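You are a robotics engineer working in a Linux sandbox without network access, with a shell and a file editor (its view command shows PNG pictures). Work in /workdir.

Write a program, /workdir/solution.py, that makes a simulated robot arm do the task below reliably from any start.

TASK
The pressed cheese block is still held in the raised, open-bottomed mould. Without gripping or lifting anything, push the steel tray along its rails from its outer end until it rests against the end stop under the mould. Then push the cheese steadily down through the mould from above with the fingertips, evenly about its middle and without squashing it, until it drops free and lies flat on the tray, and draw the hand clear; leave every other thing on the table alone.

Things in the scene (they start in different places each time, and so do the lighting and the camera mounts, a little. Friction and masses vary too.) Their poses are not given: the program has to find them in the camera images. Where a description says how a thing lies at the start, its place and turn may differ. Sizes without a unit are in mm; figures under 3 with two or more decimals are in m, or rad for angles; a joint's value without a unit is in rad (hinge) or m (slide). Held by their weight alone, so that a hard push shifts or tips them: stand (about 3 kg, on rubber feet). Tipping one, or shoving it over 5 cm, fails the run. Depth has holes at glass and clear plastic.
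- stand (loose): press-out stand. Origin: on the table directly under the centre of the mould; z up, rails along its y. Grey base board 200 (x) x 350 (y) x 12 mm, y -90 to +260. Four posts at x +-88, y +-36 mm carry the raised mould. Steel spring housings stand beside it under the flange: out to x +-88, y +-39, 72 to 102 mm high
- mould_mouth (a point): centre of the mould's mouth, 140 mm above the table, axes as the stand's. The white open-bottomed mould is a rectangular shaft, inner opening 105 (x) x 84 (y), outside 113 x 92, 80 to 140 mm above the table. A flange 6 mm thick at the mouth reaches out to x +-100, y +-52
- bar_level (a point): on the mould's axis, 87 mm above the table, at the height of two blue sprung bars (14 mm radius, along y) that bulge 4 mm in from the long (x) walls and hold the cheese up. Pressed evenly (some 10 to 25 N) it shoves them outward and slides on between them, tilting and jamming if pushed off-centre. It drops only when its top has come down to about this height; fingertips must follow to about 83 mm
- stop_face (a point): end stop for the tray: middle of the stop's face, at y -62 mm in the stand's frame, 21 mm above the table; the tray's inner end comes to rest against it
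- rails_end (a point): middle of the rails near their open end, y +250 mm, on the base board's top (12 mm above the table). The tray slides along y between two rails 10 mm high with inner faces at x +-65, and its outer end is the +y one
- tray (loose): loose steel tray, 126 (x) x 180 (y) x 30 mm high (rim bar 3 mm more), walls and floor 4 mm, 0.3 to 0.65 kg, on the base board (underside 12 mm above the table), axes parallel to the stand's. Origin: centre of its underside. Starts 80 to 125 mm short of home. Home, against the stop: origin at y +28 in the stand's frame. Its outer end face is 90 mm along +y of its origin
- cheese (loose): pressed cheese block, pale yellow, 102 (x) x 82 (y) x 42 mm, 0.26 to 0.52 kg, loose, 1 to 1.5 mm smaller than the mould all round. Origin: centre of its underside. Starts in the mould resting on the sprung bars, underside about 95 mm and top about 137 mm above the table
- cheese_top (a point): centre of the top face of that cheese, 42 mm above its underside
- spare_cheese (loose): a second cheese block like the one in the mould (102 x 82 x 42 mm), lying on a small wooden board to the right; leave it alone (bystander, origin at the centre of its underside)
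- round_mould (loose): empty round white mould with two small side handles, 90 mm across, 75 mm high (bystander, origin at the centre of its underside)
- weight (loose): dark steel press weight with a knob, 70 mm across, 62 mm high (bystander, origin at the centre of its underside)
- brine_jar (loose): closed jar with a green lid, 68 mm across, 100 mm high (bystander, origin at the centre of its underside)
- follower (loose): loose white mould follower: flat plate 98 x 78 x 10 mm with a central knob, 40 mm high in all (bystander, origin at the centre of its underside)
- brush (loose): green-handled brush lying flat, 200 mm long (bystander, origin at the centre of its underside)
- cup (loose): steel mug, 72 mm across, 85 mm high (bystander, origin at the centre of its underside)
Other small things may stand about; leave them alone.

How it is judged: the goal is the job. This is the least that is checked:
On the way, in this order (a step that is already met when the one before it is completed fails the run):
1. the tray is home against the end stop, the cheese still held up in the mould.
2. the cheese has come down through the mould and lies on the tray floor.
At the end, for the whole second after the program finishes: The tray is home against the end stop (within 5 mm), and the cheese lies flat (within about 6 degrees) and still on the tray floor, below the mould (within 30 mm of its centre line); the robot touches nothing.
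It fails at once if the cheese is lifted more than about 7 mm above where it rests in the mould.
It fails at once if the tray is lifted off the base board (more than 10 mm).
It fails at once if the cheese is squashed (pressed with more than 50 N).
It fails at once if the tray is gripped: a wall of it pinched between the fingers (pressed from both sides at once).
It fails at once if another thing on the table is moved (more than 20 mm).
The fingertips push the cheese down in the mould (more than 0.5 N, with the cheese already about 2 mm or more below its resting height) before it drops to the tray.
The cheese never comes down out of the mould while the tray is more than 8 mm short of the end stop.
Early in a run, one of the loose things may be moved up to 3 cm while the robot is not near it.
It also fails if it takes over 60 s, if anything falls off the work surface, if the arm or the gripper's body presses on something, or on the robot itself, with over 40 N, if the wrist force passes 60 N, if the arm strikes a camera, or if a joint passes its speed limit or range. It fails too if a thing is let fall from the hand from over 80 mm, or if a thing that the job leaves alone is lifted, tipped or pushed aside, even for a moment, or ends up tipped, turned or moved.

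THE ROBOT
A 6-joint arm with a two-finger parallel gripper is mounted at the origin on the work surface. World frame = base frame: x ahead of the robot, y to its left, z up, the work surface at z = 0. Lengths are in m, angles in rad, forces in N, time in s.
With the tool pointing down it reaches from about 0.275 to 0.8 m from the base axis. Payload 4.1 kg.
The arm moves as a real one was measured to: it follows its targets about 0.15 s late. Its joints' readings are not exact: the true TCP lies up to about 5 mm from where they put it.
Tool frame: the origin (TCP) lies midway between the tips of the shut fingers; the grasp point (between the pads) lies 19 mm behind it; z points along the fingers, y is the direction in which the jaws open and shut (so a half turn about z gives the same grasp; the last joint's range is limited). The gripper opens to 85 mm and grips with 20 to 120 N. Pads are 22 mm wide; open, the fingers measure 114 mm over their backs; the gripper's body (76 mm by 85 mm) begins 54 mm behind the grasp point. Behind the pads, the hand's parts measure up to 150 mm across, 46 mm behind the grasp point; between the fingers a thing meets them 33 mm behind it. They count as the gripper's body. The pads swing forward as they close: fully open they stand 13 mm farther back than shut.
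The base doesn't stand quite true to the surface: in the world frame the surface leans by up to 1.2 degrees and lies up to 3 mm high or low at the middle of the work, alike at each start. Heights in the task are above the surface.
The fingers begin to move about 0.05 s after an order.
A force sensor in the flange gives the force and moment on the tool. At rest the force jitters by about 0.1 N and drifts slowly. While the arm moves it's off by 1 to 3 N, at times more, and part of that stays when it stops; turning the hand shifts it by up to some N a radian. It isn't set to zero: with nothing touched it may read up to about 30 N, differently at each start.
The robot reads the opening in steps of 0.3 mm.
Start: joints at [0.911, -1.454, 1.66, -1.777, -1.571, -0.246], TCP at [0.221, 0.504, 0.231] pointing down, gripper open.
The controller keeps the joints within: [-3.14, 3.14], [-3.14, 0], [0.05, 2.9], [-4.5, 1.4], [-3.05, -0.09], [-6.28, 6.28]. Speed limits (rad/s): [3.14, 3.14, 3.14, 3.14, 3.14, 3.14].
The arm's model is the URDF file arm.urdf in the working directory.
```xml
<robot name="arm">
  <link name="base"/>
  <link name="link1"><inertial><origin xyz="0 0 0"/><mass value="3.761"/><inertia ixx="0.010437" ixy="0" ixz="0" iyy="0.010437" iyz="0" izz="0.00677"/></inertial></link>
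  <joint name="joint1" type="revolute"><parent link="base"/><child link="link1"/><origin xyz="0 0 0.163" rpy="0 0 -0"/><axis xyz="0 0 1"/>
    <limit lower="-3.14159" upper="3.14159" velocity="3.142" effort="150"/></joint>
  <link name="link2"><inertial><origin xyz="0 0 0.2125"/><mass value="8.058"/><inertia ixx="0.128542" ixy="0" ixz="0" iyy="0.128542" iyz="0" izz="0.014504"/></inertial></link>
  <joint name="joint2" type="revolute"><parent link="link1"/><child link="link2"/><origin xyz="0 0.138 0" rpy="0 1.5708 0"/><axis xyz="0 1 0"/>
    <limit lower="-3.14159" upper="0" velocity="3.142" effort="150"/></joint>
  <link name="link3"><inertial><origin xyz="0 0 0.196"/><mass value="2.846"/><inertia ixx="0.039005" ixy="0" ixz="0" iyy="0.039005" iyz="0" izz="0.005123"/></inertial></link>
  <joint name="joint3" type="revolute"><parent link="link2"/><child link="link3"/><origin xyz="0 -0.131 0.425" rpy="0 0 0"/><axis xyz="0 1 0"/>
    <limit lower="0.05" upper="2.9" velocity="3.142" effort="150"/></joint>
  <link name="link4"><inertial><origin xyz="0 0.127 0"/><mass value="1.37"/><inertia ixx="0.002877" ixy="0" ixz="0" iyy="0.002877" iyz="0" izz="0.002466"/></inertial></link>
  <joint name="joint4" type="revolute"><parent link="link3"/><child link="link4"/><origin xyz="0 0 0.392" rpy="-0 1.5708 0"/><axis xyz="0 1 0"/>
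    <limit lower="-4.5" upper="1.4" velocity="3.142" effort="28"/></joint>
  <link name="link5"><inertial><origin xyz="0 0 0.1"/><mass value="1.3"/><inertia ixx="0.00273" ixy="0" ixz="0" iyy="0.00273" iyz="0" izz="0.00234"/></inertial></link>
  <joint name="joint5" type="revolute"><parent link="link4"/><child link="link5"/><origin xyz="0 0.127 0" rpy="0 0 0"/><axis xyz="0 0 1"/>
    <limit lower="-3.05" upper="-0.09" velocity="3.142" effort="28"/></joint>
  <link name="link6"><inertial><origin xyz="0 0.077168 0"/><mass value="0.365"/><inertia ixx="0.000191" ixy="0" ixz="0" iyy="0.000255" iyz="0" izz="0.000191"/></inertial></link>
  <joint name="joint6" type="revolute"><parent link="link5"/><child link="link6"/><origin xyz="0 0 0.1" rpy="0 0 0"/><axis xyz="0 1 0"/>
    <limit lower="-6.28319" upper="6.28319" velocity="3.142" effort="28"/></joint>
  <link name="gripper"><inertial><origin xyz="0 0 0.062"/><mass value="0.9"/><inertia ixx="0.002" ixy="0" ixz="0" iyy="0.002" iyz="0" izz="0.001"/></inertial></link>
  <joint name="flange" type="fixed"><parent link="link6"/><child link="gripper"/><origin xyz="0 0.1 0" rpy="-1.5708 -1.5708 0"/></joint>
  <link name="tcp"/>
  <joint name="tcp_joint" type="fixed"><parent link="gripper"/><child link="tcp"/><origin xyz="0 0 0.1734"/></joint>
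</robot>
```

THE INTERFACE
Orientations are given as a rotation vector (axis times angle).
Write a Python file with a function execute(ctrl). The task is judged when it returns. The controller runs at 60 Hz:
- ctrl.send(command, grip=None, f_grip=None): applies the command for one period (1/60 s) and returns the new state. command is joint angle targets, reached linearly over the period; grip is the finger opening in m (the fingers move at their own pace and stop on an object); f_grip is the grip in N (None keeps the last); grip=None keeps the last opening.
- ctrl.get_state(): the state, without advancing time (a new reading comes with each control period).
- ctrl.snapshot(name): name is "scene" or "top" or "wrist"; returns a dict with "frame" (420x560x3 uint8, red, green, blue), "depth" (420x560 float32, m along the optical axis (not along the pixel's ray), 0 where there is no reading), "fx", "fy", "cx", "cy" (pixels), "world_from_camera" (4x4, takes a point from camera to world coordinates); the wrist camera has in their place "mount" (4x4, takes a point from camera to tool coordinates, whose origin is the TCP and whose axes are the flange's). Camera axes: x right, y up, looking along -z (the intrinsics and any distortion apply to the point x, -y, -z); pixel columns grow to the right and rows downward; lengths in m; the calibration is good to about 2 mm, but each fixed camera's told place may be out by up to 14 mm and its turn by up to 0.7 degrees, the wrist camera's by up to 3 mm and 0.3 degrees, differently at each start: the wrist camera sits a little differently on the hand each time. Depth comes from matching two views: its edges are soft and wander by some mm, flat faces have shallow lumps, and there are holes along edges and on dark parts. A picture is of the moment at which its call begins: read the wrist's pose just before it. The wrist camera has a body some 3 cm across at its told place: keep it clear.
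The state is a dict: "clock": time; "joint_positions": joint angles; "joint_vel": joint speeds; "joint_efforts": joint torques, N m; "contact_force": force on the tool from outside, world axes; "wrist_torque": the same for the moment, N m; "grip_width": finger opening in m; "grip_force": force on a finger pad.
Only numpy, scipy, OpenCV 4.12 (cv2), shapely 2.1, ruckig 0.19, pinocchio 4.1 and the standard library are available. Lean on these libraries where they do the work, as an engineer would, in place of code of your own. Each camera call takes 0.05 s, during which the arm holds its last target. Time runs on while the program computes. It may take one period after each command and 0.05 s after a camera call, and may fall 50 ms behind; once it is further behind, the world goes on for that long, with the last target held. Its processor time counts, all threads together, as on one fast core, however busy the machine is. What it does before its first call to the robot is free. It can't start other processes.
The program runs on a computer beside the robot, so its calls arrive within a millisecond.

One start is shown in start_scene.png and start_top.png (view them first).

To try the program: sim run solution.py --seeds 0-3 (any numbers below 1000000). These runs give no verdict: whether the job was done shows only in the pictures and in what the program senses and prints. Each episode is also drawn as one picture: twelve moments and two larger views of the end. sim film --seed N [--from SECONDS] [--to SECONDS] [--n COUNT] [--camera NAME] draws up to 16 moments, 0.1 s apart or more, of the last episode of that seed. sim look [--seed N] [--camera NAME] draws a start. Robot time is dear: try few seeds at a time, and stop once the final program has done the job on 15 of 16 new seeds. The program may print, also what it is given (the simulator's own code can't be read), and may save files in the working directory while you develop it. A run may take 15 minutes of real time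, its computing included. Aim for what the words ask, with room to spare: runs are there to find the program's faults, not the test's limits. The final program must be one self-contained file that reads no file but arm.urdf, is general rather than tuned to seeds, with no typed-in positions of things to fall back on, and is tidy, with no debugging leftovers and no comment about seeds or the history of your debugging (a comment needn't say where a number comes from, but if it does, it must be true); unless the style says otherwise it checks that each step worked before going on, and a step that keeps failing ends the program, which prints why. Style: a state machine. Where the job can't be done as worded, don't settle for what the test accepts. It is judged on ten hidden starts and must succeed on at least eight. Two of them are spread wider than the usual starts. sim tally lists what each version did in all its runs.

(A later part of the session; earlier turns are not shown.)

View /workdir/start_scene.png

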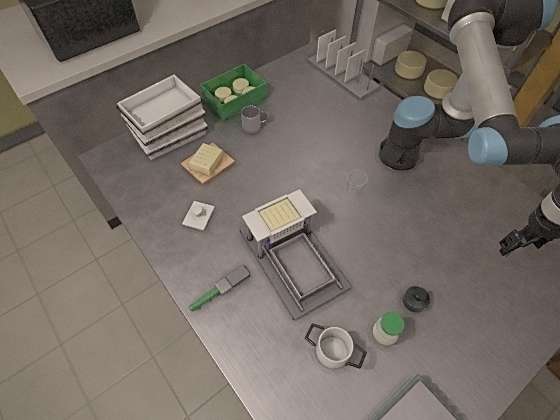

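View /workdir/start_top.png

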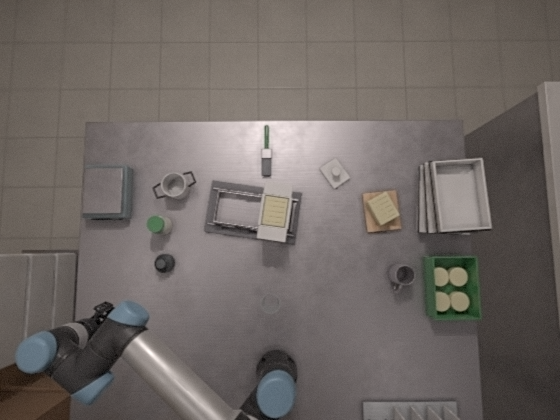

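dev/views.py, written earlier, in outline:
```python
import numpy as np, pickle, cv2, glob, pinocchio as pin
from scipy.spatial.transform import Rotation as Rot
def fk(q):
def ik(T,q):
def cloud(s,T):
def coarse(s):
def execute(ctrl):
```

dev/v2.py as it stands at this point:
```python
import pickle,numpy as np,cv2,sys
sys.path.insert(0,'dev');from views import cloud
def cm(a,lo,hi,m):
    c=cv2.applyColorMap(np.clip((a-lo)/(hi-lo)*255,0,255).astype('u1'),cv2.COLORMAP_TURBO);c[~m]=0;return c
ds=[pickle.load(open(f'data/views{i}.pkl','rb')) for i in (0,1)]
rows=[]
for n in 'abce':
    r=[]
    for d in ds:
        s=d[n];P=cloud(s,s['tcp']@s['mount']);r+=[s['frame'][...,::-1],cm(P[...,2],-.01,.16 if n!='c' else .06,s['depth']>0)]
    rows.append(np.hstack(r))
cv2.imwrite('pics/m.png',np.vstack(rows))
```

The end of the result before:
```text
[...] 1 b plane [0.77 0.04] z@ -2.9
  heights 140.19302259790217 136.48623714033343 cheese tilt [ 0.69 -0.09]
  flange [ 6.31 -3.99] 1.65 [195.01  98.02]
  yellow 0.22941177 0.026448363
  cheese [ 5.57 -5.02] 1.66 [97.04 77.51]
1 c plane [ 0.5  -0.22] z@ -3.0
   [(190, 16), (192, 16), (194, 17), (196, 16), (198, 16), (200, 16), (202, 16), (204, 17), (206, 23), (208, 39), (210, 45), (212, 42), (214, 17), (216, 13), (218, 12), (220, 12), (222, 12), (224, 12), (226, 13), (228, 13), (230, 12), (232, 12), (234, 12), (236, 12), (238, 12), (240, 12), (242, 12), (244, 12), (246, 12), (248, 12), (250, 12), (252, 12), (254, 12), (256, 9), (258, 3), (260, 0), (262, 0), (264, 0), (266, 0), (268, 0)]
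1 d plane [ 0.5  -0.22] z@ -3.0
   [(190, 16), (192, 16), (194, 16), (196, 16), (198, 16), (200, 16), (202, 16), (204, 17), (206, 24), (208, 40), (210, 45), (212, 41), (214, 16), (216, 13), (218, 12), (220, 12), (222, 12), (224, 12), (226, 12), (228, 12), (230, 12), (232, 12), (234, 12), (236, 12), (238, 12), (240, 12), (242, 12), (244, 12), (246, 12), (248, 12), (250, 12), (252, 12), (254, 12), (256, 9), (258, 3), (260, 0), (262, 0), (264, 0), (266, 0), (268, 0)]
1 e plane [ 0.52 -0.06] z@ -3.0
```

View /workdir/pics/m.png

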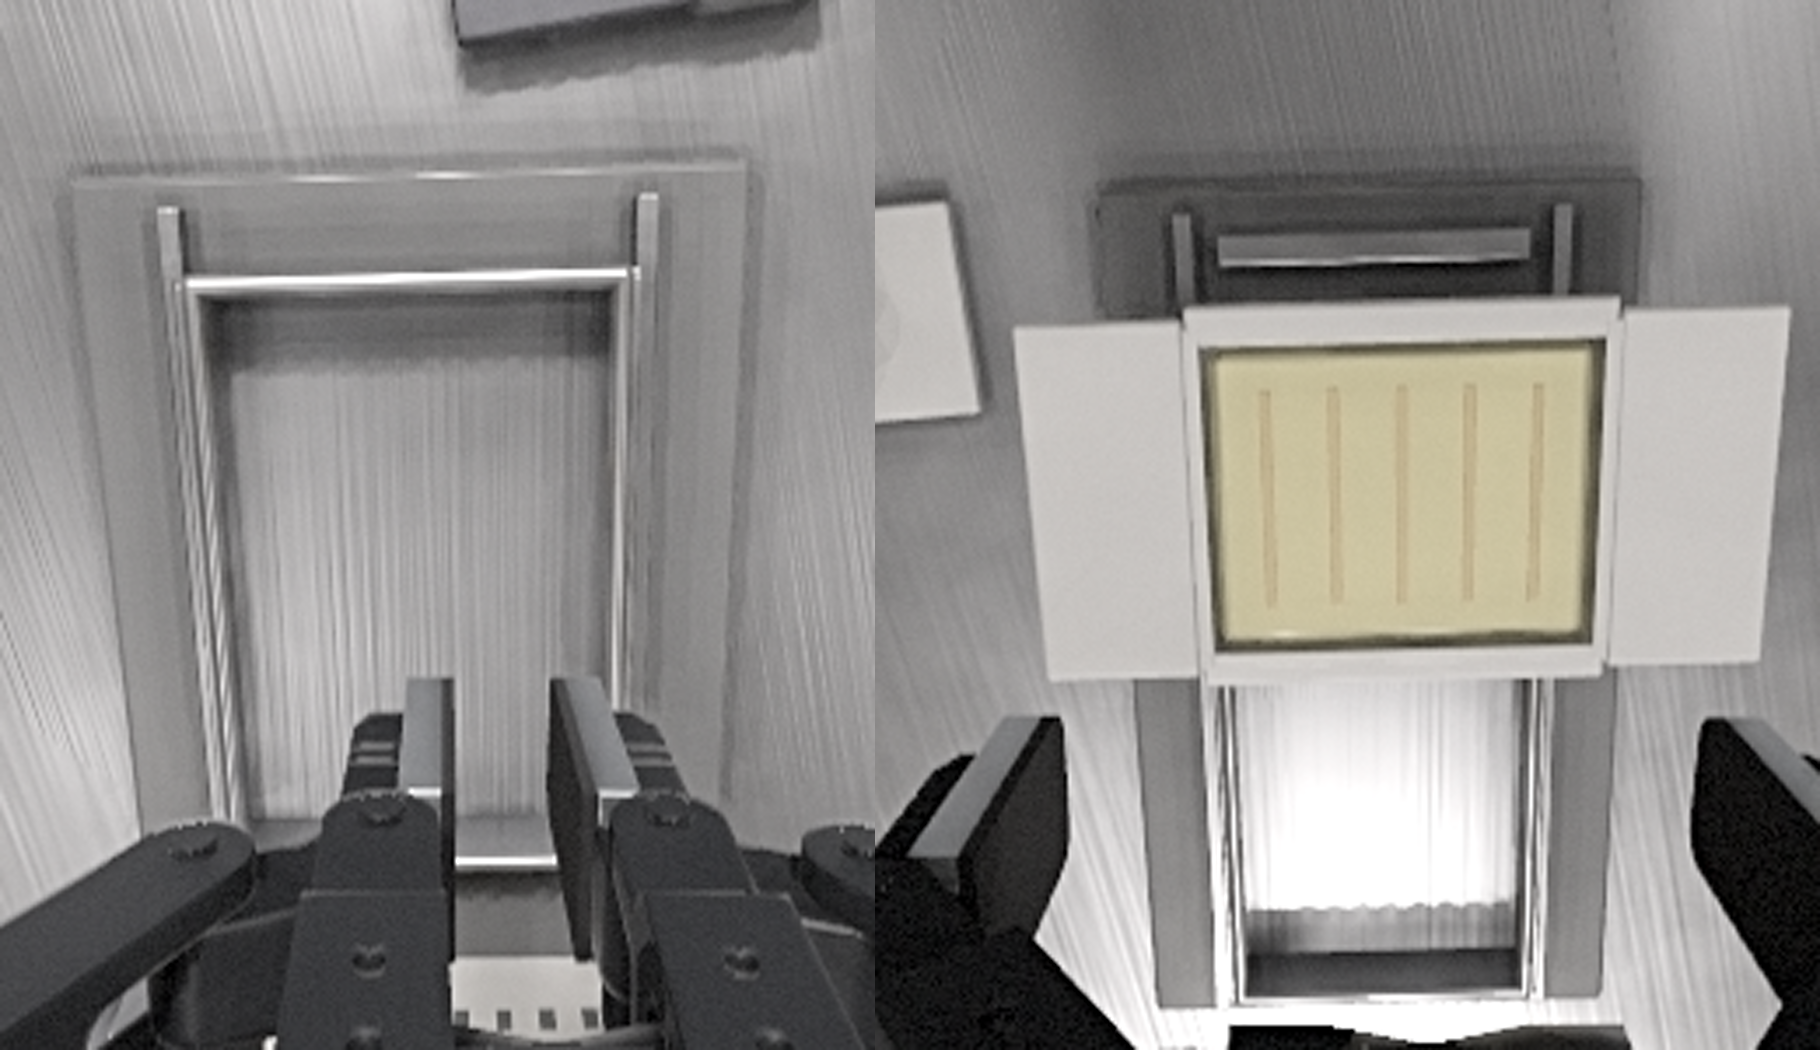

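```bash
cd /workdir; cat > solution.py <<'E'
"""Push the tray home under the mould, then press the cheese down onto it.

A state machine: every state does one step, checks it and names the next state.
Lengths are in m. The stand's frame has its origin on the table under the mould's
centre, z up and +y along the rails towards their open end.
"""
from collections import Counter
from enum import Enum, auto

import cv2
import numpy as np
import pinocchio as pin
import ruckig
from scipy.optimize import least_squares

DT = 1 / 60
TIME_LIMIT = 60.0
STATE_TIME = 13.0           # no state begins with less than this left, in s
MAX_FAILURES = 3            # per state

# The stand, the tray and the cheese.
MOUTH_HEIGHT = 0.140
FLANGE_SIZE = np.array([0.200, 0.104])
BOARD_HEIGHT = 0.012
BOARD_END = 0.260
TRAY_END_HOME = 0.118       # y of the tray's outer face when it is against the stop
TRAY_WALL = 0.004
RIM_HEIGHT = 0.045
CHEESE_TOP_ON_TRAY = 0.058
RELEASE_HEIGHT = 0.083      # the fingertips must follow the cheese down to here

# The hand.
OPEN = 0.085                # leaves the wrist camera a clear view between the fingers
SHUT = 0.0
PRESS_OPENING = 0.012       # spreads the load, yet the knuckles still fit into the mould
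GRIP_FORCE = 60.0
PAD_HALF_WIDTH = 0.011
VIEW_HEIGHT = 0.280
VIEW_SETBACK = 0.015        # keeps the flange clear of the fingers in the picture
PUSH_HEIGHT = 0.027
APPROACH_GAP = 0.010

# Forces, in N.
BUMP_FORCE = 8.0            # where no contact is expected
SLIDE_FORCE = 12.0          # most that the sliding tray may take
SEAT_FORCE = 5.0            # rise over the sliding friction that marks the end stop
TOUCH_FORCE = 3.0
PRESS_FORCE = 38.0
SIDE_FORCE = 15.0

# Tolerances of the checks.
HOME_TOLERANCE = 0.003
FLAT_TOLERANCE = np.radians(4)


class StepFailed(Exception):
    """A step did not work; `resume` is the state from which to try again."""

    def __init__(self, reason, resume=None):
        super().__init__(reason)
        self.resume = resume


# ---------------------------------------------------------------------- the arm

def plan(start, goal, speed, acceleration):
    """Set points, one per control period, of a jerk-limited move from rest to rest."""
    n = len(start)
    request = ruckig.InputParameter(n)
    request.current_position = list(start)
    request.target_position = list(goal)
    request.max_velocity = [speed] * n
    request.max_acceleration = [acceleration] * n
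    request.max_jerk = [6 * acceleration] * n
    request.synchronization = ruckig.Synchronization.Phase
    trajectory = ruckig.Trajectory(n)
    ruckig.Ruckig(n).calculate(request, trajectory)
    times = np.append(np.arange(DT, trajectory.duration, DT), trajectory.duration)
    return np.array([trajectory.at_time(t)[0] for t in times])


class Arm:
    """Free and force-guarded moves. Poses are pinocchio SE3s of the TCP in the world."""

    def __init__(self, ctrl):
        self.ctrl = ctrl
        self.model = pin.buildModelFromUrdf("arm.urdf")
        self.data = self.model.createData()
        self.tcp = self.model.getFrameId("tcp")
        self.state = ctrl.get_state()
        self.target = np.array(self.state["joint_positions"])
        self.opening = OPEN
        self.force = np.array(self.state["contact_force"])
        self.force_zero = self.force.copy()

    def forward(self, q):
        pin.framesForwardKinematics(self.model, self.data, q)
        return self.data.oMf[self.tcp].copy()

    def inverse(self, goal, q):
        for _ in range(100):
            pose = self.forward(q)
            error = np.r_[goal.translation - pose.translation,
                          pin.log3(goal.rotation @ pose.rotation.T)]
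            if np.linalg.norm(error) < 1e-6:
                if np.all((q > self.model.lowerPositionLimit) & (q < self.model.upperPositionLimit)):
                    return q
                break
            jacobian = pin.computeFrameJacobian(self.model, self.data, q, self.tcp,
                                                pin.LOCAL_WORLD_ALIGNED)
            step = np.linalg.solve(jacobian, error)
            q = q + step / max(1.0, np.abs(step).max() / 0.2)
        raise StepFailed(f"{goal.translation.round(3)} is out of reach")

    def pose(self):
        return self.forward(np.asarray(self.state["joint_positions"]))

    def load(self):
        """Smoothed outside force on the tool since the last tare, world axes."""
        return self.force - self.force_zero

    def tare(self):
        self.force_zero = self.force.copy()

    def send(self, q):
        self.target = q
        self.state = self.ctrl.send(q, grip=self.opening, f_grip=GRIP_FORCE)
        self.force += 0.5 * (self.state["contact_force"] - self.force)

    def settle(self):
        """Hold the target until the arm and the fingers have caught up with it."""
        for tick in range(90):
            self.send(self.target)
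            if (tick >= 8 and np.abs(self.state["joint_positions"] - self.target).max() < 3e-4
                    and abs(self.state["grip_width"] - self.opening) < 0.002):
                return

    def travel(self, goal):
        """Joint-space move, for use above everything on the table."""
        q = self.inverse(goal, self.target)
        q[5] = (q[5] + np.pi) % (2 * np.pi) - np.pi
        for point in plan(self.target, q, 1.8, 3.0):
            self.send(point)
        self.settle()

    def slide(self, point, speed, stop=lambda: False):
        """Move the TCP straight to `point`. Returns True if `stop()` ended the move early."""
        start = self.forward(self.target)
        path = point - start.translation
        length = max(np.linalg.norm(path), 1e-9)
        for distance, in plan([0.0], [length], speed, 0.5):
            goal = pin.SE3(start.rotation, start.translation + path * distance / length)
            self.send(self.inverse(goal, self.target))
            if stop():
                # The arm trails its target, so hold where it is, not where it was sent.
                self.target = np.array(self.state["joint_positions"])
                self.settle()
                return True
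        self.settle()
        return stop()


# ------------------------------------------------------------------- perception

def fit_plane(points, bands):
    """Unit upward normal and offset of a near-level plane, trimming to each band in turn."""
    design = np.c_[points[:, :2], np.ones(len(points))]
    keep = np.ones(len(points), bool)
    for band in (*bands, np.inf):
        if keep.sum() < 50:
            raise StepFailed("too few depth readings to fit a surface")
        a, b, c = np.linalg.lstsq(design[keep], points[keep, 2], rcond=None)[0]
        keep = np.abs(design @ (a, b, c) - points[:, 2]) < band
    scale = np.linalg.norm([a, b, 1.0])
    return np.array([-a, -b, 1.0]) / scale, c / scale


def fit_rectangle(outline):
    """Centre, direction of the long side and size of the rectangle through 2-D points."""
    centre, (length, width), degrees = cv2.minAreaRect(outline.astype(np.float32))
    if length < width:
        length, width, degrees = width, length, degrees + 90

    def misfit(v):
        c, s = np.cos(v[2]), np.sin(v[2])
        return (np.abs((outline - v[:2]) @ [[c, -s], [s, c]]) - v[3:] / 2).max(axis=1)

    v = least_squares(misfit, [*centre, np.radians(degrees), length, width],
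                      loss="soft_l1", f_scale=0.001, max_nfev=30).x
    return v[:2], v[2], v[3:]


def stand_frame(origin, x_axis, up):
    y_axis = np.cross(up, x_axis)
    y_axis /= np.linalg.norm(y_axis)
    return pin.SE3(np.column_stack([np.cross(y_axis, up), y_axis, up]), origin)


class View:
    """One colour and depth picture, as points in the world with heights above the table."""

    def __init__(self, shot, world_from_camera):
        depth = shot["depth"]
        rows, columns = np.indices(depth.shape)
        rays = np.stack([(columns - shot["cx"]) / shot["fx"], (shot["cy"] - rows) / shot["fy"],
                         -np.ones(depth.shape)], axis=-1)
        self.colour = shot["frame"]
        self.eye = world_from_camera[:3, 3]
        self.rays = rays @ world_from_camera[:3, :3].T
        self.points = self.eye + self.rays * np.where(depth > 0, depth, np.nan)[..., None]
        sample = self.points[::3, ::3].reshape(-1, 3)
        on_table = (np.abs(sample[:, 2]) < 0.035) & (np.linalg.norm(sample, axis=1) < 0.9)
        self.up, self.level = fit_plane(sample[on_table], (0.012, 0.007, 0.005, 0.004))
        self.heights = self.points @ self.up - self.level

    def in_frame(self, stand):
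        """Per-pixel x and y in the stand's frame, and height above the table."""
        local = (self.points - stand.translation) @ stand.rotation
        return local[..., 0], local[..., 1], self.heights

    def find_stand(self, size_tolerance):
        """The stand's frame, from the flange: the one rectangle of its size at its height."""
        mask = (np.abs(self.heights - MOUTH_HEIGHT) < 0.018).astype(np.uint8)
        mask = cv2.morphologyEx(mask, cv2.MORPH_CLOSE, np.ones((3, 3), np.uint8))
        mask = cv2.morphologyEx(mask, cv2.MORPH_OPEN, np.ones((3, 3), np.uint8))
        candidates = []
        for contour in cv2.findContours(mask, cv2.RETR_EXTERNAL, cv2.CHAIN_APPROX_NONE)[0]:
            if cv2.contourArea(contour) < 400:
                continue
            rays = self.rays[contour[:, 0, 1], contour[:, 0, 0]]
            ranges = (self.level + MOUTH_HEIGHT - self.eye @ self.up) / (rays @ self.up)
            centre, angle, size = fit_rectangle((self.eye + rays * ranges[:, None])[:, :2])
            candidates.append((np.abs(size - FLANGE_SIZE).max(), centre, angle))
        error, centre, angle = min(candidates, key=lambda c: c[0], default=(np.inf, None, None))
        if error > size_tolerance:
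            raise StepFailed("the mould's flange is not in view")
        mouth = np.r_[centre, (self.level + MOUTH_HEIGHT - centre @ self.up[:2]) / self.up[2]]
        return stand_frame(mouth - MOUTH_HEIGHT * self.up, [np.cos(angle), np.sin(angle), 0], self.up)

    def face_rails(self, stand):
        """Turn the frame, if need be, so that the base board's long side lies along +y."""
        x, y, height = self.in_frame(stand)
        strip = (np.abs(x) < 0.09) & (np.abs(y) > 0.11) & (np.abs(y) < BOARD_END)
        raised = (height > BOARD_HEIGHT / 2) & (height < RIM_HEIGHT + 0.01)
        ahead, behind = (raised[side].sum() / max(side.sum(), 1)
                         for side in (strip & (y > 0), strip & (y < 0)))
        if max(ahead, behind) < 0.6:
            raise StepFailed("the stand's base board is not in view")
        return stand if ahead > behind else reverse(stand)

    def tray_end(self, stand):
        """y of the tray's outer face, from the outermost crosswise ridge at rim height."""
        x, y, height = self.in_frame(stand)
        rim = y[(np.abs(x) < 0.045) & (y > 0.09) & (y < BOARD_END) & (np.abs(height - RIM_HEIGHT) < 0.008)]
        if len(rim) < 30:
            raise StepFailed("the tray's outer end is not in view")
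        return np.median(rim[rim > np.percentile(rim, 90) - 0.008]) + TRAY_WALL / 2

    def stand_shift(self, stand):
        """How far the tray's sides and the board's end are from where the frame puts them."""
        x, y, height = self.in_frame(stand)
        sides = x[(np.abs(x) < 0.1) & (y > 0.07) & (y < 0.11) & (np.abs(height - RIM_HEIGHT) < 0.008)]
        board = y[(np.abs(x) < 0.045) & (np.abs(y - BOARD_END) < 0.04) & (np.abs(height - BOARD_HEIGHT) < 0.004)]
        if min(len(sides), len(board)) < 30:
            return np.inf
        return np.mean(np.percentile(sides, [10, 90]))

    def cheese_top(self, stand):
        """Height and tilt of the cheese's top face, seen down the mould."""
        x, y, height = self.in_frame(stand)
        middle = (np.abs(x) < 0.035) & (np.abs(y) < 0.025)
        if middle.sum() < 100:
            raise StepFailed("no depth readings inside the mould")
        red, green, blue = np.median(self.colour[middle], axis=0)
        if blue > 0.93 * (red + green) / 2:
            raise StepFailed("no cheese is seen in or under the mould")
        normal, _ = fit_plane(self.points[middle], (0.004, 0.002))
        return np.median(height[middle]), np.arccos(min(normal @ self.up, 1.0))


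def reverse(stand):
    """The frame turned half a turn about its z axis."""
    return stand * pin.SE3(np.diag([-1.0, -1.0, 1.0]), np.zeros(3))
E
python3 - <<'E'
import pickle,time,numpy as np
from solution import *
np.set_printoptions(precision=4,suppress=True)
ds=[pickle.load(open(f'data/{n}.pkl','rb')) for n in('views0','views1','grab')]
for d in ds:
    for n in('top','scene'):
        t=time.time();v=View(d[n],d[n]['world_from_camera']);s=v.face_rails(v.find_stand(.025));print(n,s.translation,s.rotation[:,1],time.time()-t)
    if 'a' in d:
        for n in 'ba':
            v=View(d[n],d[n]['tcp']@d[n]['mount']);s=v.find_stand(.012)
            if s.rotation[1,1]<0:s=reverse(s)
            print(n,s.translation,s.rotation[:,1],v.cheese_top(s))
        for n in 'bcd':
            v=View(d[n],d[n]['tcp']@d[n]['mount']);print(n,v.tray_end(s))
E
```

```text
top [ 0.5934 -0.1343  0.0147] [0.2189 0.9757 0.0043] 0.1222829818725586
scene [ 0.5813 -0.1198 -0.0128] [0.2191 0.9756 0.0114] 0.09421658515930176
Traceback (most recent call last):
  File "<stdin>", line 12, in <module>
  File "/workdir/solution.py", line 276, in cheese_top
    raise StepFailed("no cheese is seen in or under the mould")
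solution.StepFailed: no cheese is seen in or under the mould
```

```bash
cd /workdir; python3 - <<'E'
import pickle,time,numpy as np
from solution import *
d=pickle.load(open('data/views0.pkl','rb'))
n='b';v=View(d[n],d[n]['tcp']@d[n]['mount']);s=v.find_stand(.012);print(s,v.up,v.level)
x,y,h=v.in_frame(s);m=(abs(x)<.035)&(abs(y)<.025);print(m.sum(),np.median(v.colour[m],axis=0),np.percentile(h[m],[5,50,95]))
E
```

```text
  R =
  -0.978143   -0.207618  -0.0114477
    0.20765   -0.978202  -0.0016231
 -0.0108612 -0.00396473    0.999933
  p =   0.580336  -0.138174 0.00111526
 [-0.01144768 -0.0016231   0.99993316] -0.005304052085300563
21260 [19. 19. 19.] [0.1360455  0.35129009 0.36949555]
```

```bash
cd /workdir; python3 - <<'E'
s=open('solution.py').read()
s=s.replace("middle = (np.abs(x) < 0.035) & (np.abs(y) < 0.025)\n","middle = (np.abs(x) < 0.035) & (np.abs(y) < 0.025) & (height < MOUTH_HEIGHT + 0.01)\n")
a=s.index("    def stand_shift");b=s.index("    def cheese_top")
s=s[:a]+'''    def board_offset(self, stand):
        """How far the base board's open end lies from where the frame puts it."""
        x, y, height = self.in_frame(stand)
        near = (np.abs(x) < 0.1) & (y > 0.13) & (y < BOARD_END + 0.04)
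        rim = x[near & (np.abs(height - RIM_HEIGHT) < 0.008)]
        board = y[near & (np.abs(x) < 0.045) & (np.abs(height - BOARD_HEIGHT) < 0.003)]
        return np.hypot(np.mean(np.percentile(rim, [5, 95])), np.percentile(board, 98) - BOARD_END)

'''+s[b:]
a=s.index("    def board_offset");b=s.index("    def cheese_top")
s=s[:a]+'''    def agrees_with(self, stand):
        """Whether the base board's edges near its open end are where the frame puts them."""
        x, y, height = self.in_frame(stand)
        beyond = np.maximum(np.abs(x) - BOARD_HALF_WIDTH, y - BOARD_END)
        seen = (y > BOARD_END - 0.08) & (height < RIM_HEIGHT + 0.01)
        raised = height > BOARD_HEIGHT / 2
        inside = raised[seen & (beyond > -0.014) & (beyond < -0.006)]
        outside = raised[seen & (beyond > 0.006) & (beyond < 0.014)]
        return inside.size > 100 and inside.mean() > 0.9 and outside.mean() < 0.25

'''+s[b:]
s=s.replace("BOARD_END = 0.260\n","BOARD_HALF_WIDTH = 0.100\nBOARD_END = 0.260\n")
s+='''

def hand_pose(stand, y, height, turned=False):
    """Tool pointing down at the table over the stand's centre line, jaws across the rails.

    The wrist camera is on the side of the rails' open end, or opposite if `turned`.
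    """
    side = -1.0 if turned else 1.0
    rotation = np.array([[0, side, 0], [side, 0, 0], [0, 0, -1.0]])
    return stand * pin.SE3(rotation, np.array([0.0, y, height]))


# ------------------------------------------------------------ the state machine

class State(Enum):
    FIND_STAND = auto()
    SURVEY_STAND = auto()
    SURVEY_TRAY = auto()
    PUSH_TRAY = auto()
    CHECK_TRAY = auto()
    CENTRE_ON_MOULD = auto()
    PRESS_CHEESE = auto()
    CHECK_RESULT = auto()
    DONE = auto()


class Job:
    """One method per state. Each leaves the hand above the mould's height."""

    def __init__(self, ctrl):
        self.ctrl = ctrl
        self.arm = Arm(ctrl)
        self.stand = None           # latest estimate of the stand's frame
        self.tray_end = None        # y of the tray's outer face
        self.cheese_top = None      # height of the cheese's top face

    def run(self):
        state, failures = State.FIND_STAND, Counter()
        while state is not State.DONE:
            try:
                state = getattr(self, state.name.lower())()
            except StepFailed as failure:
                failures[state] += 1
                self.report(f"{state.name} failed: {failure}")
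                if failures[state] >= MAX_FAILURES:
                    return self.report(f"giving up: {state.name} keeps failing")
                if self.arm.state["clock"] > TIME_LIMIT - STATE_TIME:
                    return self.report("giving up: no time for another try")
                state = failure.resume or state
        self.report("done")

    def report(self, text):
        print(f"[{self.arm.state['clock']:4.1f} s] {text}")

    # Helpers

    def point(self, y, height):
        return self.stand.act(np.array([0.0, y, height]))

    def hand_position(self):
        return self.stand.actInv(self.arm.pose().translation)

    def load(self):
        """Force on the hand in the stand's axes."""
        return self.arm.load() @ self.stand.rotation

    def bumped(self):
        return np.linalg.norm(self.load()) > BUMP_FORCE

    def look_from(self, pose):
        self.arm.opening = OPEN
        self.arm.travel(pose)
        tool = self.arm.pose().homogeneous
        shot = self.ctrl.snapshot("wrist")
        return View(shot, tool @ shot["mount"])

    def look_at_mould(self, turned=False):
        """Take a wrist picture over the mould and update the stand's frame from it."""
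        setback = VIEW_SETBACK if turned else -VIEW_SETBACK
        view = self.look_from(hand_pose(self.stand, setback, VIEW_HEIGHT, turned))
        stand = view.find_stand(size_tolerance=0.012)
        same_way = stand.rotation[:, 1] @ self.stand.rotation[:, 1] > 0
        self.stand = stand if same_way else reverse(stand)
        return view

    # States

    def find_stand(self):
        """Rough pose of the stand from a fixed camera."""
        reasons = []
        for camera in ("top", "scene"):
            shot = self.ctrl.snapshot(camera)
            try:
                view = View(shot, shot["world_from_camera"])
                self.stand = view.face_rails(view.find_stand(size_tolerance=0.025))
                return State.SURVEY_STAND
            except StepFailed as failure:
                reasons.append(f"{camera} camera: {failure}")
        raise StepFailed("; ".join(reasons))

    def survey_stand(self):
        """Close pose of the stand from the wrist camera."""
        view = self.look_at_mould()
        self.cheese_top, _ = view.cheese_top(self.stand)
        self.report(f"mould at {self.stand.translation[:2].round(3)}, "
                    f"cheese top {self.cheese_top * 1e3:.1f} mm high")
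        return State.SURVEY_TRAY

    def survey_tray(self):
        """Find the tray's outer end, and make sure the stand has stayed where it was."""
        view = self.look_from(hand_pose(self.stand, 0.16, 0.23))
        if not view.agrees_with(self.stand):
            raise StepFailed("the stand is not where it was seen", State.SURVEY_STAND)
        self.tray_end = view.tray_end(self.stand)
        self.report(f"tray {(self.tray_end - TRAY_END_HOME) * 1e3:.1f} mm short of home")
        return State.PUSH_TRAY

    def push_tray(self):
        """Lower the shut fingers behind the tray, push it to the stop and rise again."""
        arm = self.arm
        start = self.tray_end + PAD_HALF_WIDTH + APPROACH_GAP
        arm.opening = SHUT
        arm.travel(hand_pose(self.stand, start, 0.19))
        arm.tare()
        try:
            if (arm.slide(self.point(start, RIM_HEIGHT + 0.015), 0.15, self.bumped)
                    or arm.slide(self.point(start, PUSH_HEIGHT), 0.04, self.bumped)):
                raise StepFailed("something is in the way behind the tray", State.SURVEY_TRAY)
            self.slide_tray_home(start)
        finally:
            _, y, height = self.hand_position()
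            clear = max(y, min(y + 0.015, start))
            arm.slide(self.point(clear, height), 0.06)
            arm.slide(self.point(clear, 0.19), 0.25)
        return State.CHECK_TRAY

    def slide_tray_home(self, start):
        arm = self.arm
        home = TRAY_END_HOME + PAD_HALF_WIDTH
        arm.tare()
        drag = []

        def blocked():
            drag.append(self.load()[1])
            return drag[-1] > SLIDE_FORCE

        if arm.slide(self.point(min(start, home + 0.012), PUSH_HEIGHT), 0.04, blocked):
            return
        limit = max(np.percentile(drag, 75), 0.0) + SEAT_FORCE
        seated = arm.slide(self.point(home - 0.012, PUSH_HEIGHT), 0.007, lambda: self.load()[1] > limit)
        self.report(f"pushed with {limit - SEAT_FORCE:.1f} N; end stop {'felt' if seated else 'not felt'} "
                    f"{(self.hand_position()[1] - home) * 1e3:+.1f} mm from where it was expected")

    def check_tray(self):
        """The cheese is only pressed once the tray is seen to be home."""
        view = self.look_at_mould()
        gap = view.tray_end(self.stand) - TRAY_END_HOME
        if gap > HOME_TOLERANCE:
            raise StepFailed(f"the tray is {gap * 1e3:.1f} mm short of home", State.SURVEY_TRAY)
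        self.report(f"tray home ({gap * 1e3:+.1f} mm)")
        return State.CENTRE_ON_MOULD

    def centre_on_mould(self):
        """Average the last view with one half a turn round: the camera mount's error cancels."""
        first = self.stand
        view = self.look_at_mould(turned=True)
        spread = np.linalg.norm(self.stand.translation - first.translation)
        if spread > 0.016:
            raise StepFailed(f"two views of the mould differ by {spread * 1e3:.0f} mm", State.CHECK_TRAY)
        self.cheese_top, _ = view.cheese_top(self.stand)
        self.stand = pin.SE3.Interpolate(first, self.stand, 0.5)
        self.report(f"centred on the mould (views {spread * 1e3:.1f} mm apart)")
        return State.PRESS_CHEESE

    def press_cheese(self):
        """Touch the middle of the cheese, press it past the bars and rise again."""
        arm = self.arm
        arm.opening = PRESS_OPENING
        arm.travel(hand_pose(self.stand, 0.0, MOUTH_HEIGHT + 0.04, turned=True))
        arm.tare()
        try:
            if arm.slide(self.point(0.0, self.cheese_top + APPROACH_GAP), 0.05, self.bumped):
                raise StepFailed("something is in the way above the cheese", State.CHECK_TRAY)
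            self.press_stroke()
        finally:
            arm.slide(self.point(0.0, MOUTH_HEIGHT + 0.04), 0.08)
        return State.CHECK_RESULT

    def press_stroke(self):
        arm = self.arm
        arm.tare()
        if not arm.slide(self.point(0.0, self.cheese_top - APPROACH_GAP), 0.008,
                         lambda: self.load()[2] > TOUCH_FORCE):
            raise StepFailed("the cheese was not felt", State.CHECK_TRAY)
        # The touch tells the fingertips' height better than the camera and the joints do.
        offset = self.hand_position()[2] - self.cheese_top
        forces = []

        def overloaded():
            load = self.load()
            forces.append(load[2])
            return load[2] > PRESS_FORCE or np.linalg.norm(load[:2]) > SIDE_FORCE

        jammed = arm.slide(self.point(0.0, RELEASE_HEIGHT + offset - 0.001), 0.012, overloaded)
        self.report(f"touched {offset * 1e3:+.1f} mm from the height seen; pressed with up to {max(forces):.1f} N "
                    f"down to {(self.hand_position()[2] - offset) * 1e3:.1f} mm" + (", overloaded" if jammed else ""))

    def check_result(self):
        """From well above: the cheese lies flat on the tray's floor and the tray is still home."""
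        view = self.look_at_mould(turned=True)
        top, tilt = view.cheese_top(self.stand)
        gap = view.tray_end(self.stand) - TRAY_END_HOME
        seen = (f"cheese top {top * 1e3:.1f} mm high, tilted {np.degrees(tilt):.1f} deg, "
                f"tray {gap * 1e3:+.1f} mm from home")
        if abs(top - CHEESE_TOP_ON_TRAY) > 0.005 or tilt > FLAT_TOLERANCE or gap > HOME_TOLERANCE:
            raise StepFailed(seen, State.CHECK_TRAY)
        self.report(seen)
        return State.DONE


def execute(ctrl):
    Job(ctrl).run()
'''
open('solution.py','w').write(s)
E
python3 - <<'E'
import pickle,time,numpy as np
from solution import *
np.set_printoptions(precision=4,suppress=True)
ds=[pickle.load(open(f'data/{n}.pkl','rb')) for n in('views0','views1','grab')]
for d in ds:
    for n in('top','scene'):
        t=time.time();v=View(d[n],d[n]['world_from_camera']);s=v.face_rails(v.find_stand(.025));print(n,s.translation,s.rotation[:,1],time.time()-t)
    if 'a' in d:
        for n in 'ba':
            v=View(d[n],d[n]['tcp']@d[n]['mount']);s=v.find_stand(.012)
            if s.rotation[1,1]<0:s=reverse(s)
            print(n,s.translation,s.rotation[:,1],v.cheese_top(s))
        for n in 'cd':
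            v=View(d[n],d[n]['tcp']@d[n]['mount']);print(n,v.tray_end(s),[int(v.agrees_with(s*pin.SE3(np.eye(3),np.array([*o,0.])*1e-3))) for o in((0,0),(4,0),(0,4),(0,-4),(10,0),(0,10),(0,-10),(0,-14),(0,25),(0,-25))])
E
cat > dev/rec.py <<'E'
import pickle,glob,numpy as np
ns={};exec(compile(open('solution.py').read(),'solution.py','exec'),ns)
class W:
    def __init__(s,c):s.c=c;s.log=[];s.shots=[]
    def get_state(s):return s.c.get_state()
    def send(s,q,**k):
        r=s.c.send(q,**k);s.log.append((np.array(q),r));return r
    def snapshot(s,n):
        st=s.c.get_state();r=s.c.snapshot(n);s.shots.append((n,st,r));return r
def execute(ctrl):
    w=W(ctrl);j=ns['Job'](w)
    try:j.run()
    finally:
        f=f'data/rec{len(glob.glob("data/rec*")):02d}.pkl';print(f)
        pickle.dump(dict(log=w.log,shots=w.shots,stand=j.stand.homogeneous),open(f,'wb'))
E
```

```text
top [ 0.5934 -0.1343  0.0147] [0.2189 0.9757 0.0043] 0.09958863258361816
scene [ 0.5813 -0.1198 -0.0128] [0.2191 0.9756 0.0114] 0.07670354843139648
b [ 0.5803 -0.1382  0.0011] [0.2076 0.9782 0.004 ] (np.float64(0.13644047494172773), np.float64(0.0018647933995345845))
a [ 0.579  -0.1398  0.0011] [0.2115 0.9774 0.0049] (np.float64(0.13649297277860695), np.float64(0.0011205135071435173))
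c 0.2293955278027791 [1, 1, 1, 1, 0, 0, 1, 0, 0, 0]
d 0.22910157903603698 [1, 1, 1, 1, 1, 0, 1, 0, 0, 0]
top [ 0.5611  0.0365 -0.0114] [ 0.0657  0.9978 -0.0015] 0.042029380798339844
scene [0.5648 0.041  0.0087] [ 0.074   0.9973 -0.0022] 0.03986859321594238
b [ 0.5693  0.0334 -0.0028] [0.0545 0.9985 0.0016] (np.float64(0.1364459478407753), np.float64(0.002982930255058313))
a [ 0.5662  0.0359 -0.0028] [ 0.0518  0.9987 -0.0007] (np.float64(0.1365029246839599), np.float64(0.0007060458147750264))
c 0.2137288242184705 [1, 1, 1, 1, 1, 0, 1, 0, 0, 0]
d 0.21374810176431963 [1, 1, 1, 1, 1, 0, 1, 0, 0, 0]
top [ 0.433   0.0675 -0.0079] [-0.2177  0.976   0.0031] 0.0545504093170166
scene [ 0.454   0.051  -0.0127] [-0.238   0.9712 -0.0036] 0.05294466018676758
```

```bash
cd /workdir; sim run dev/rec.py --seeds 1
cat > dev/plot.py <<'E'
import pickle,sys,numpy as np,cv2
sys.path.insert(0,'dev');from views import fk
rows=[]
for f in sys.argv[1:]:
    d=pickle.load(open(f'data/rec{int(f):02d}.pkl','rb'));S=d['stand'];Si=np.linalg.inv(S)
    t=np.array([r['clock'] for q,r in d['log']]);F=np.array([r['contact_force'] for q,r in d['log']])@S[:3,:3]
    P=np.array([(Si@fk(r['joint_positions']))[:3,3] for q,r in d['log']]);F-=F[0]
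    im=np.full((420,1900,3),255,'u1');X=(t/t[-1]*1860+30)
    for v in range(-10,41,5):cv2.line(im,(30,330-v*8),(1900,330-v*8),(220,)*3);cv2.putText(im,str(v),(0,334-v*8),0,.4,(0,0,0))
    for s in range(int(t[-1])+1):cv2.putText(im,str(s),(int(s/t[-1]*1860+30),415),0,.4,(0,0,0))
    for y,c in((F[:,0],(0,0,255)),(F[:,1],(0,160,0)),(F[:,2],(255,0,0)),(P[:,1]*100,(150,200,150)),(P[:,2]*100,(0,0,0))):
        cv2.polylines(im,[np.c_[X,330-y*8].astype('i4')],False,c)
    rows.append(im)
cv2.imwrite('pics/m.png',np.vstack(rows))
E
python3 dev/plot.py 0; ls pics
```

View /workdir/pics/m.png

```text
seed 1: ran (35.53 s)
  peaks (forces smoothed over 0.04 s; joint_speed as a share of its limit): {'wrist_N': 9.13, 'joint_speed': 0.57}
  printed:
    [ 2.1 s] mould at [0.438 0.045], cheese top 136.4 mm high
    [ 3.4 s] tray 96.9 mm short of home
    [15.2 s] pushed with 2.1 N; end stop felt -0.7 mm from where it was expected
    [18.9 s] tray home (-1.3 mm)
    [21.8 s] centred on the mould (views 7.4 mm apart)
    [31.1 s] touched -2.6 mm from the height seen; pressed with up to 8.1 N down to 82.0 mm
    [34.2 s] cheese top 58.2 mm high, tilted 0.4 deg, tray -0.8 mm from home
    [34.2 s] done
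    data/rec00.pkl
seed 1 drawn, picture: /workdir/pics/film_4_1.png
1 run
film_1_1.png
film_2_2.png
film_3_4.png
film_4_1.png
look_1.png
look_2.png
look_3.png
look_4.png
look_5.png
look_6.png
look_7.png
m.png
```

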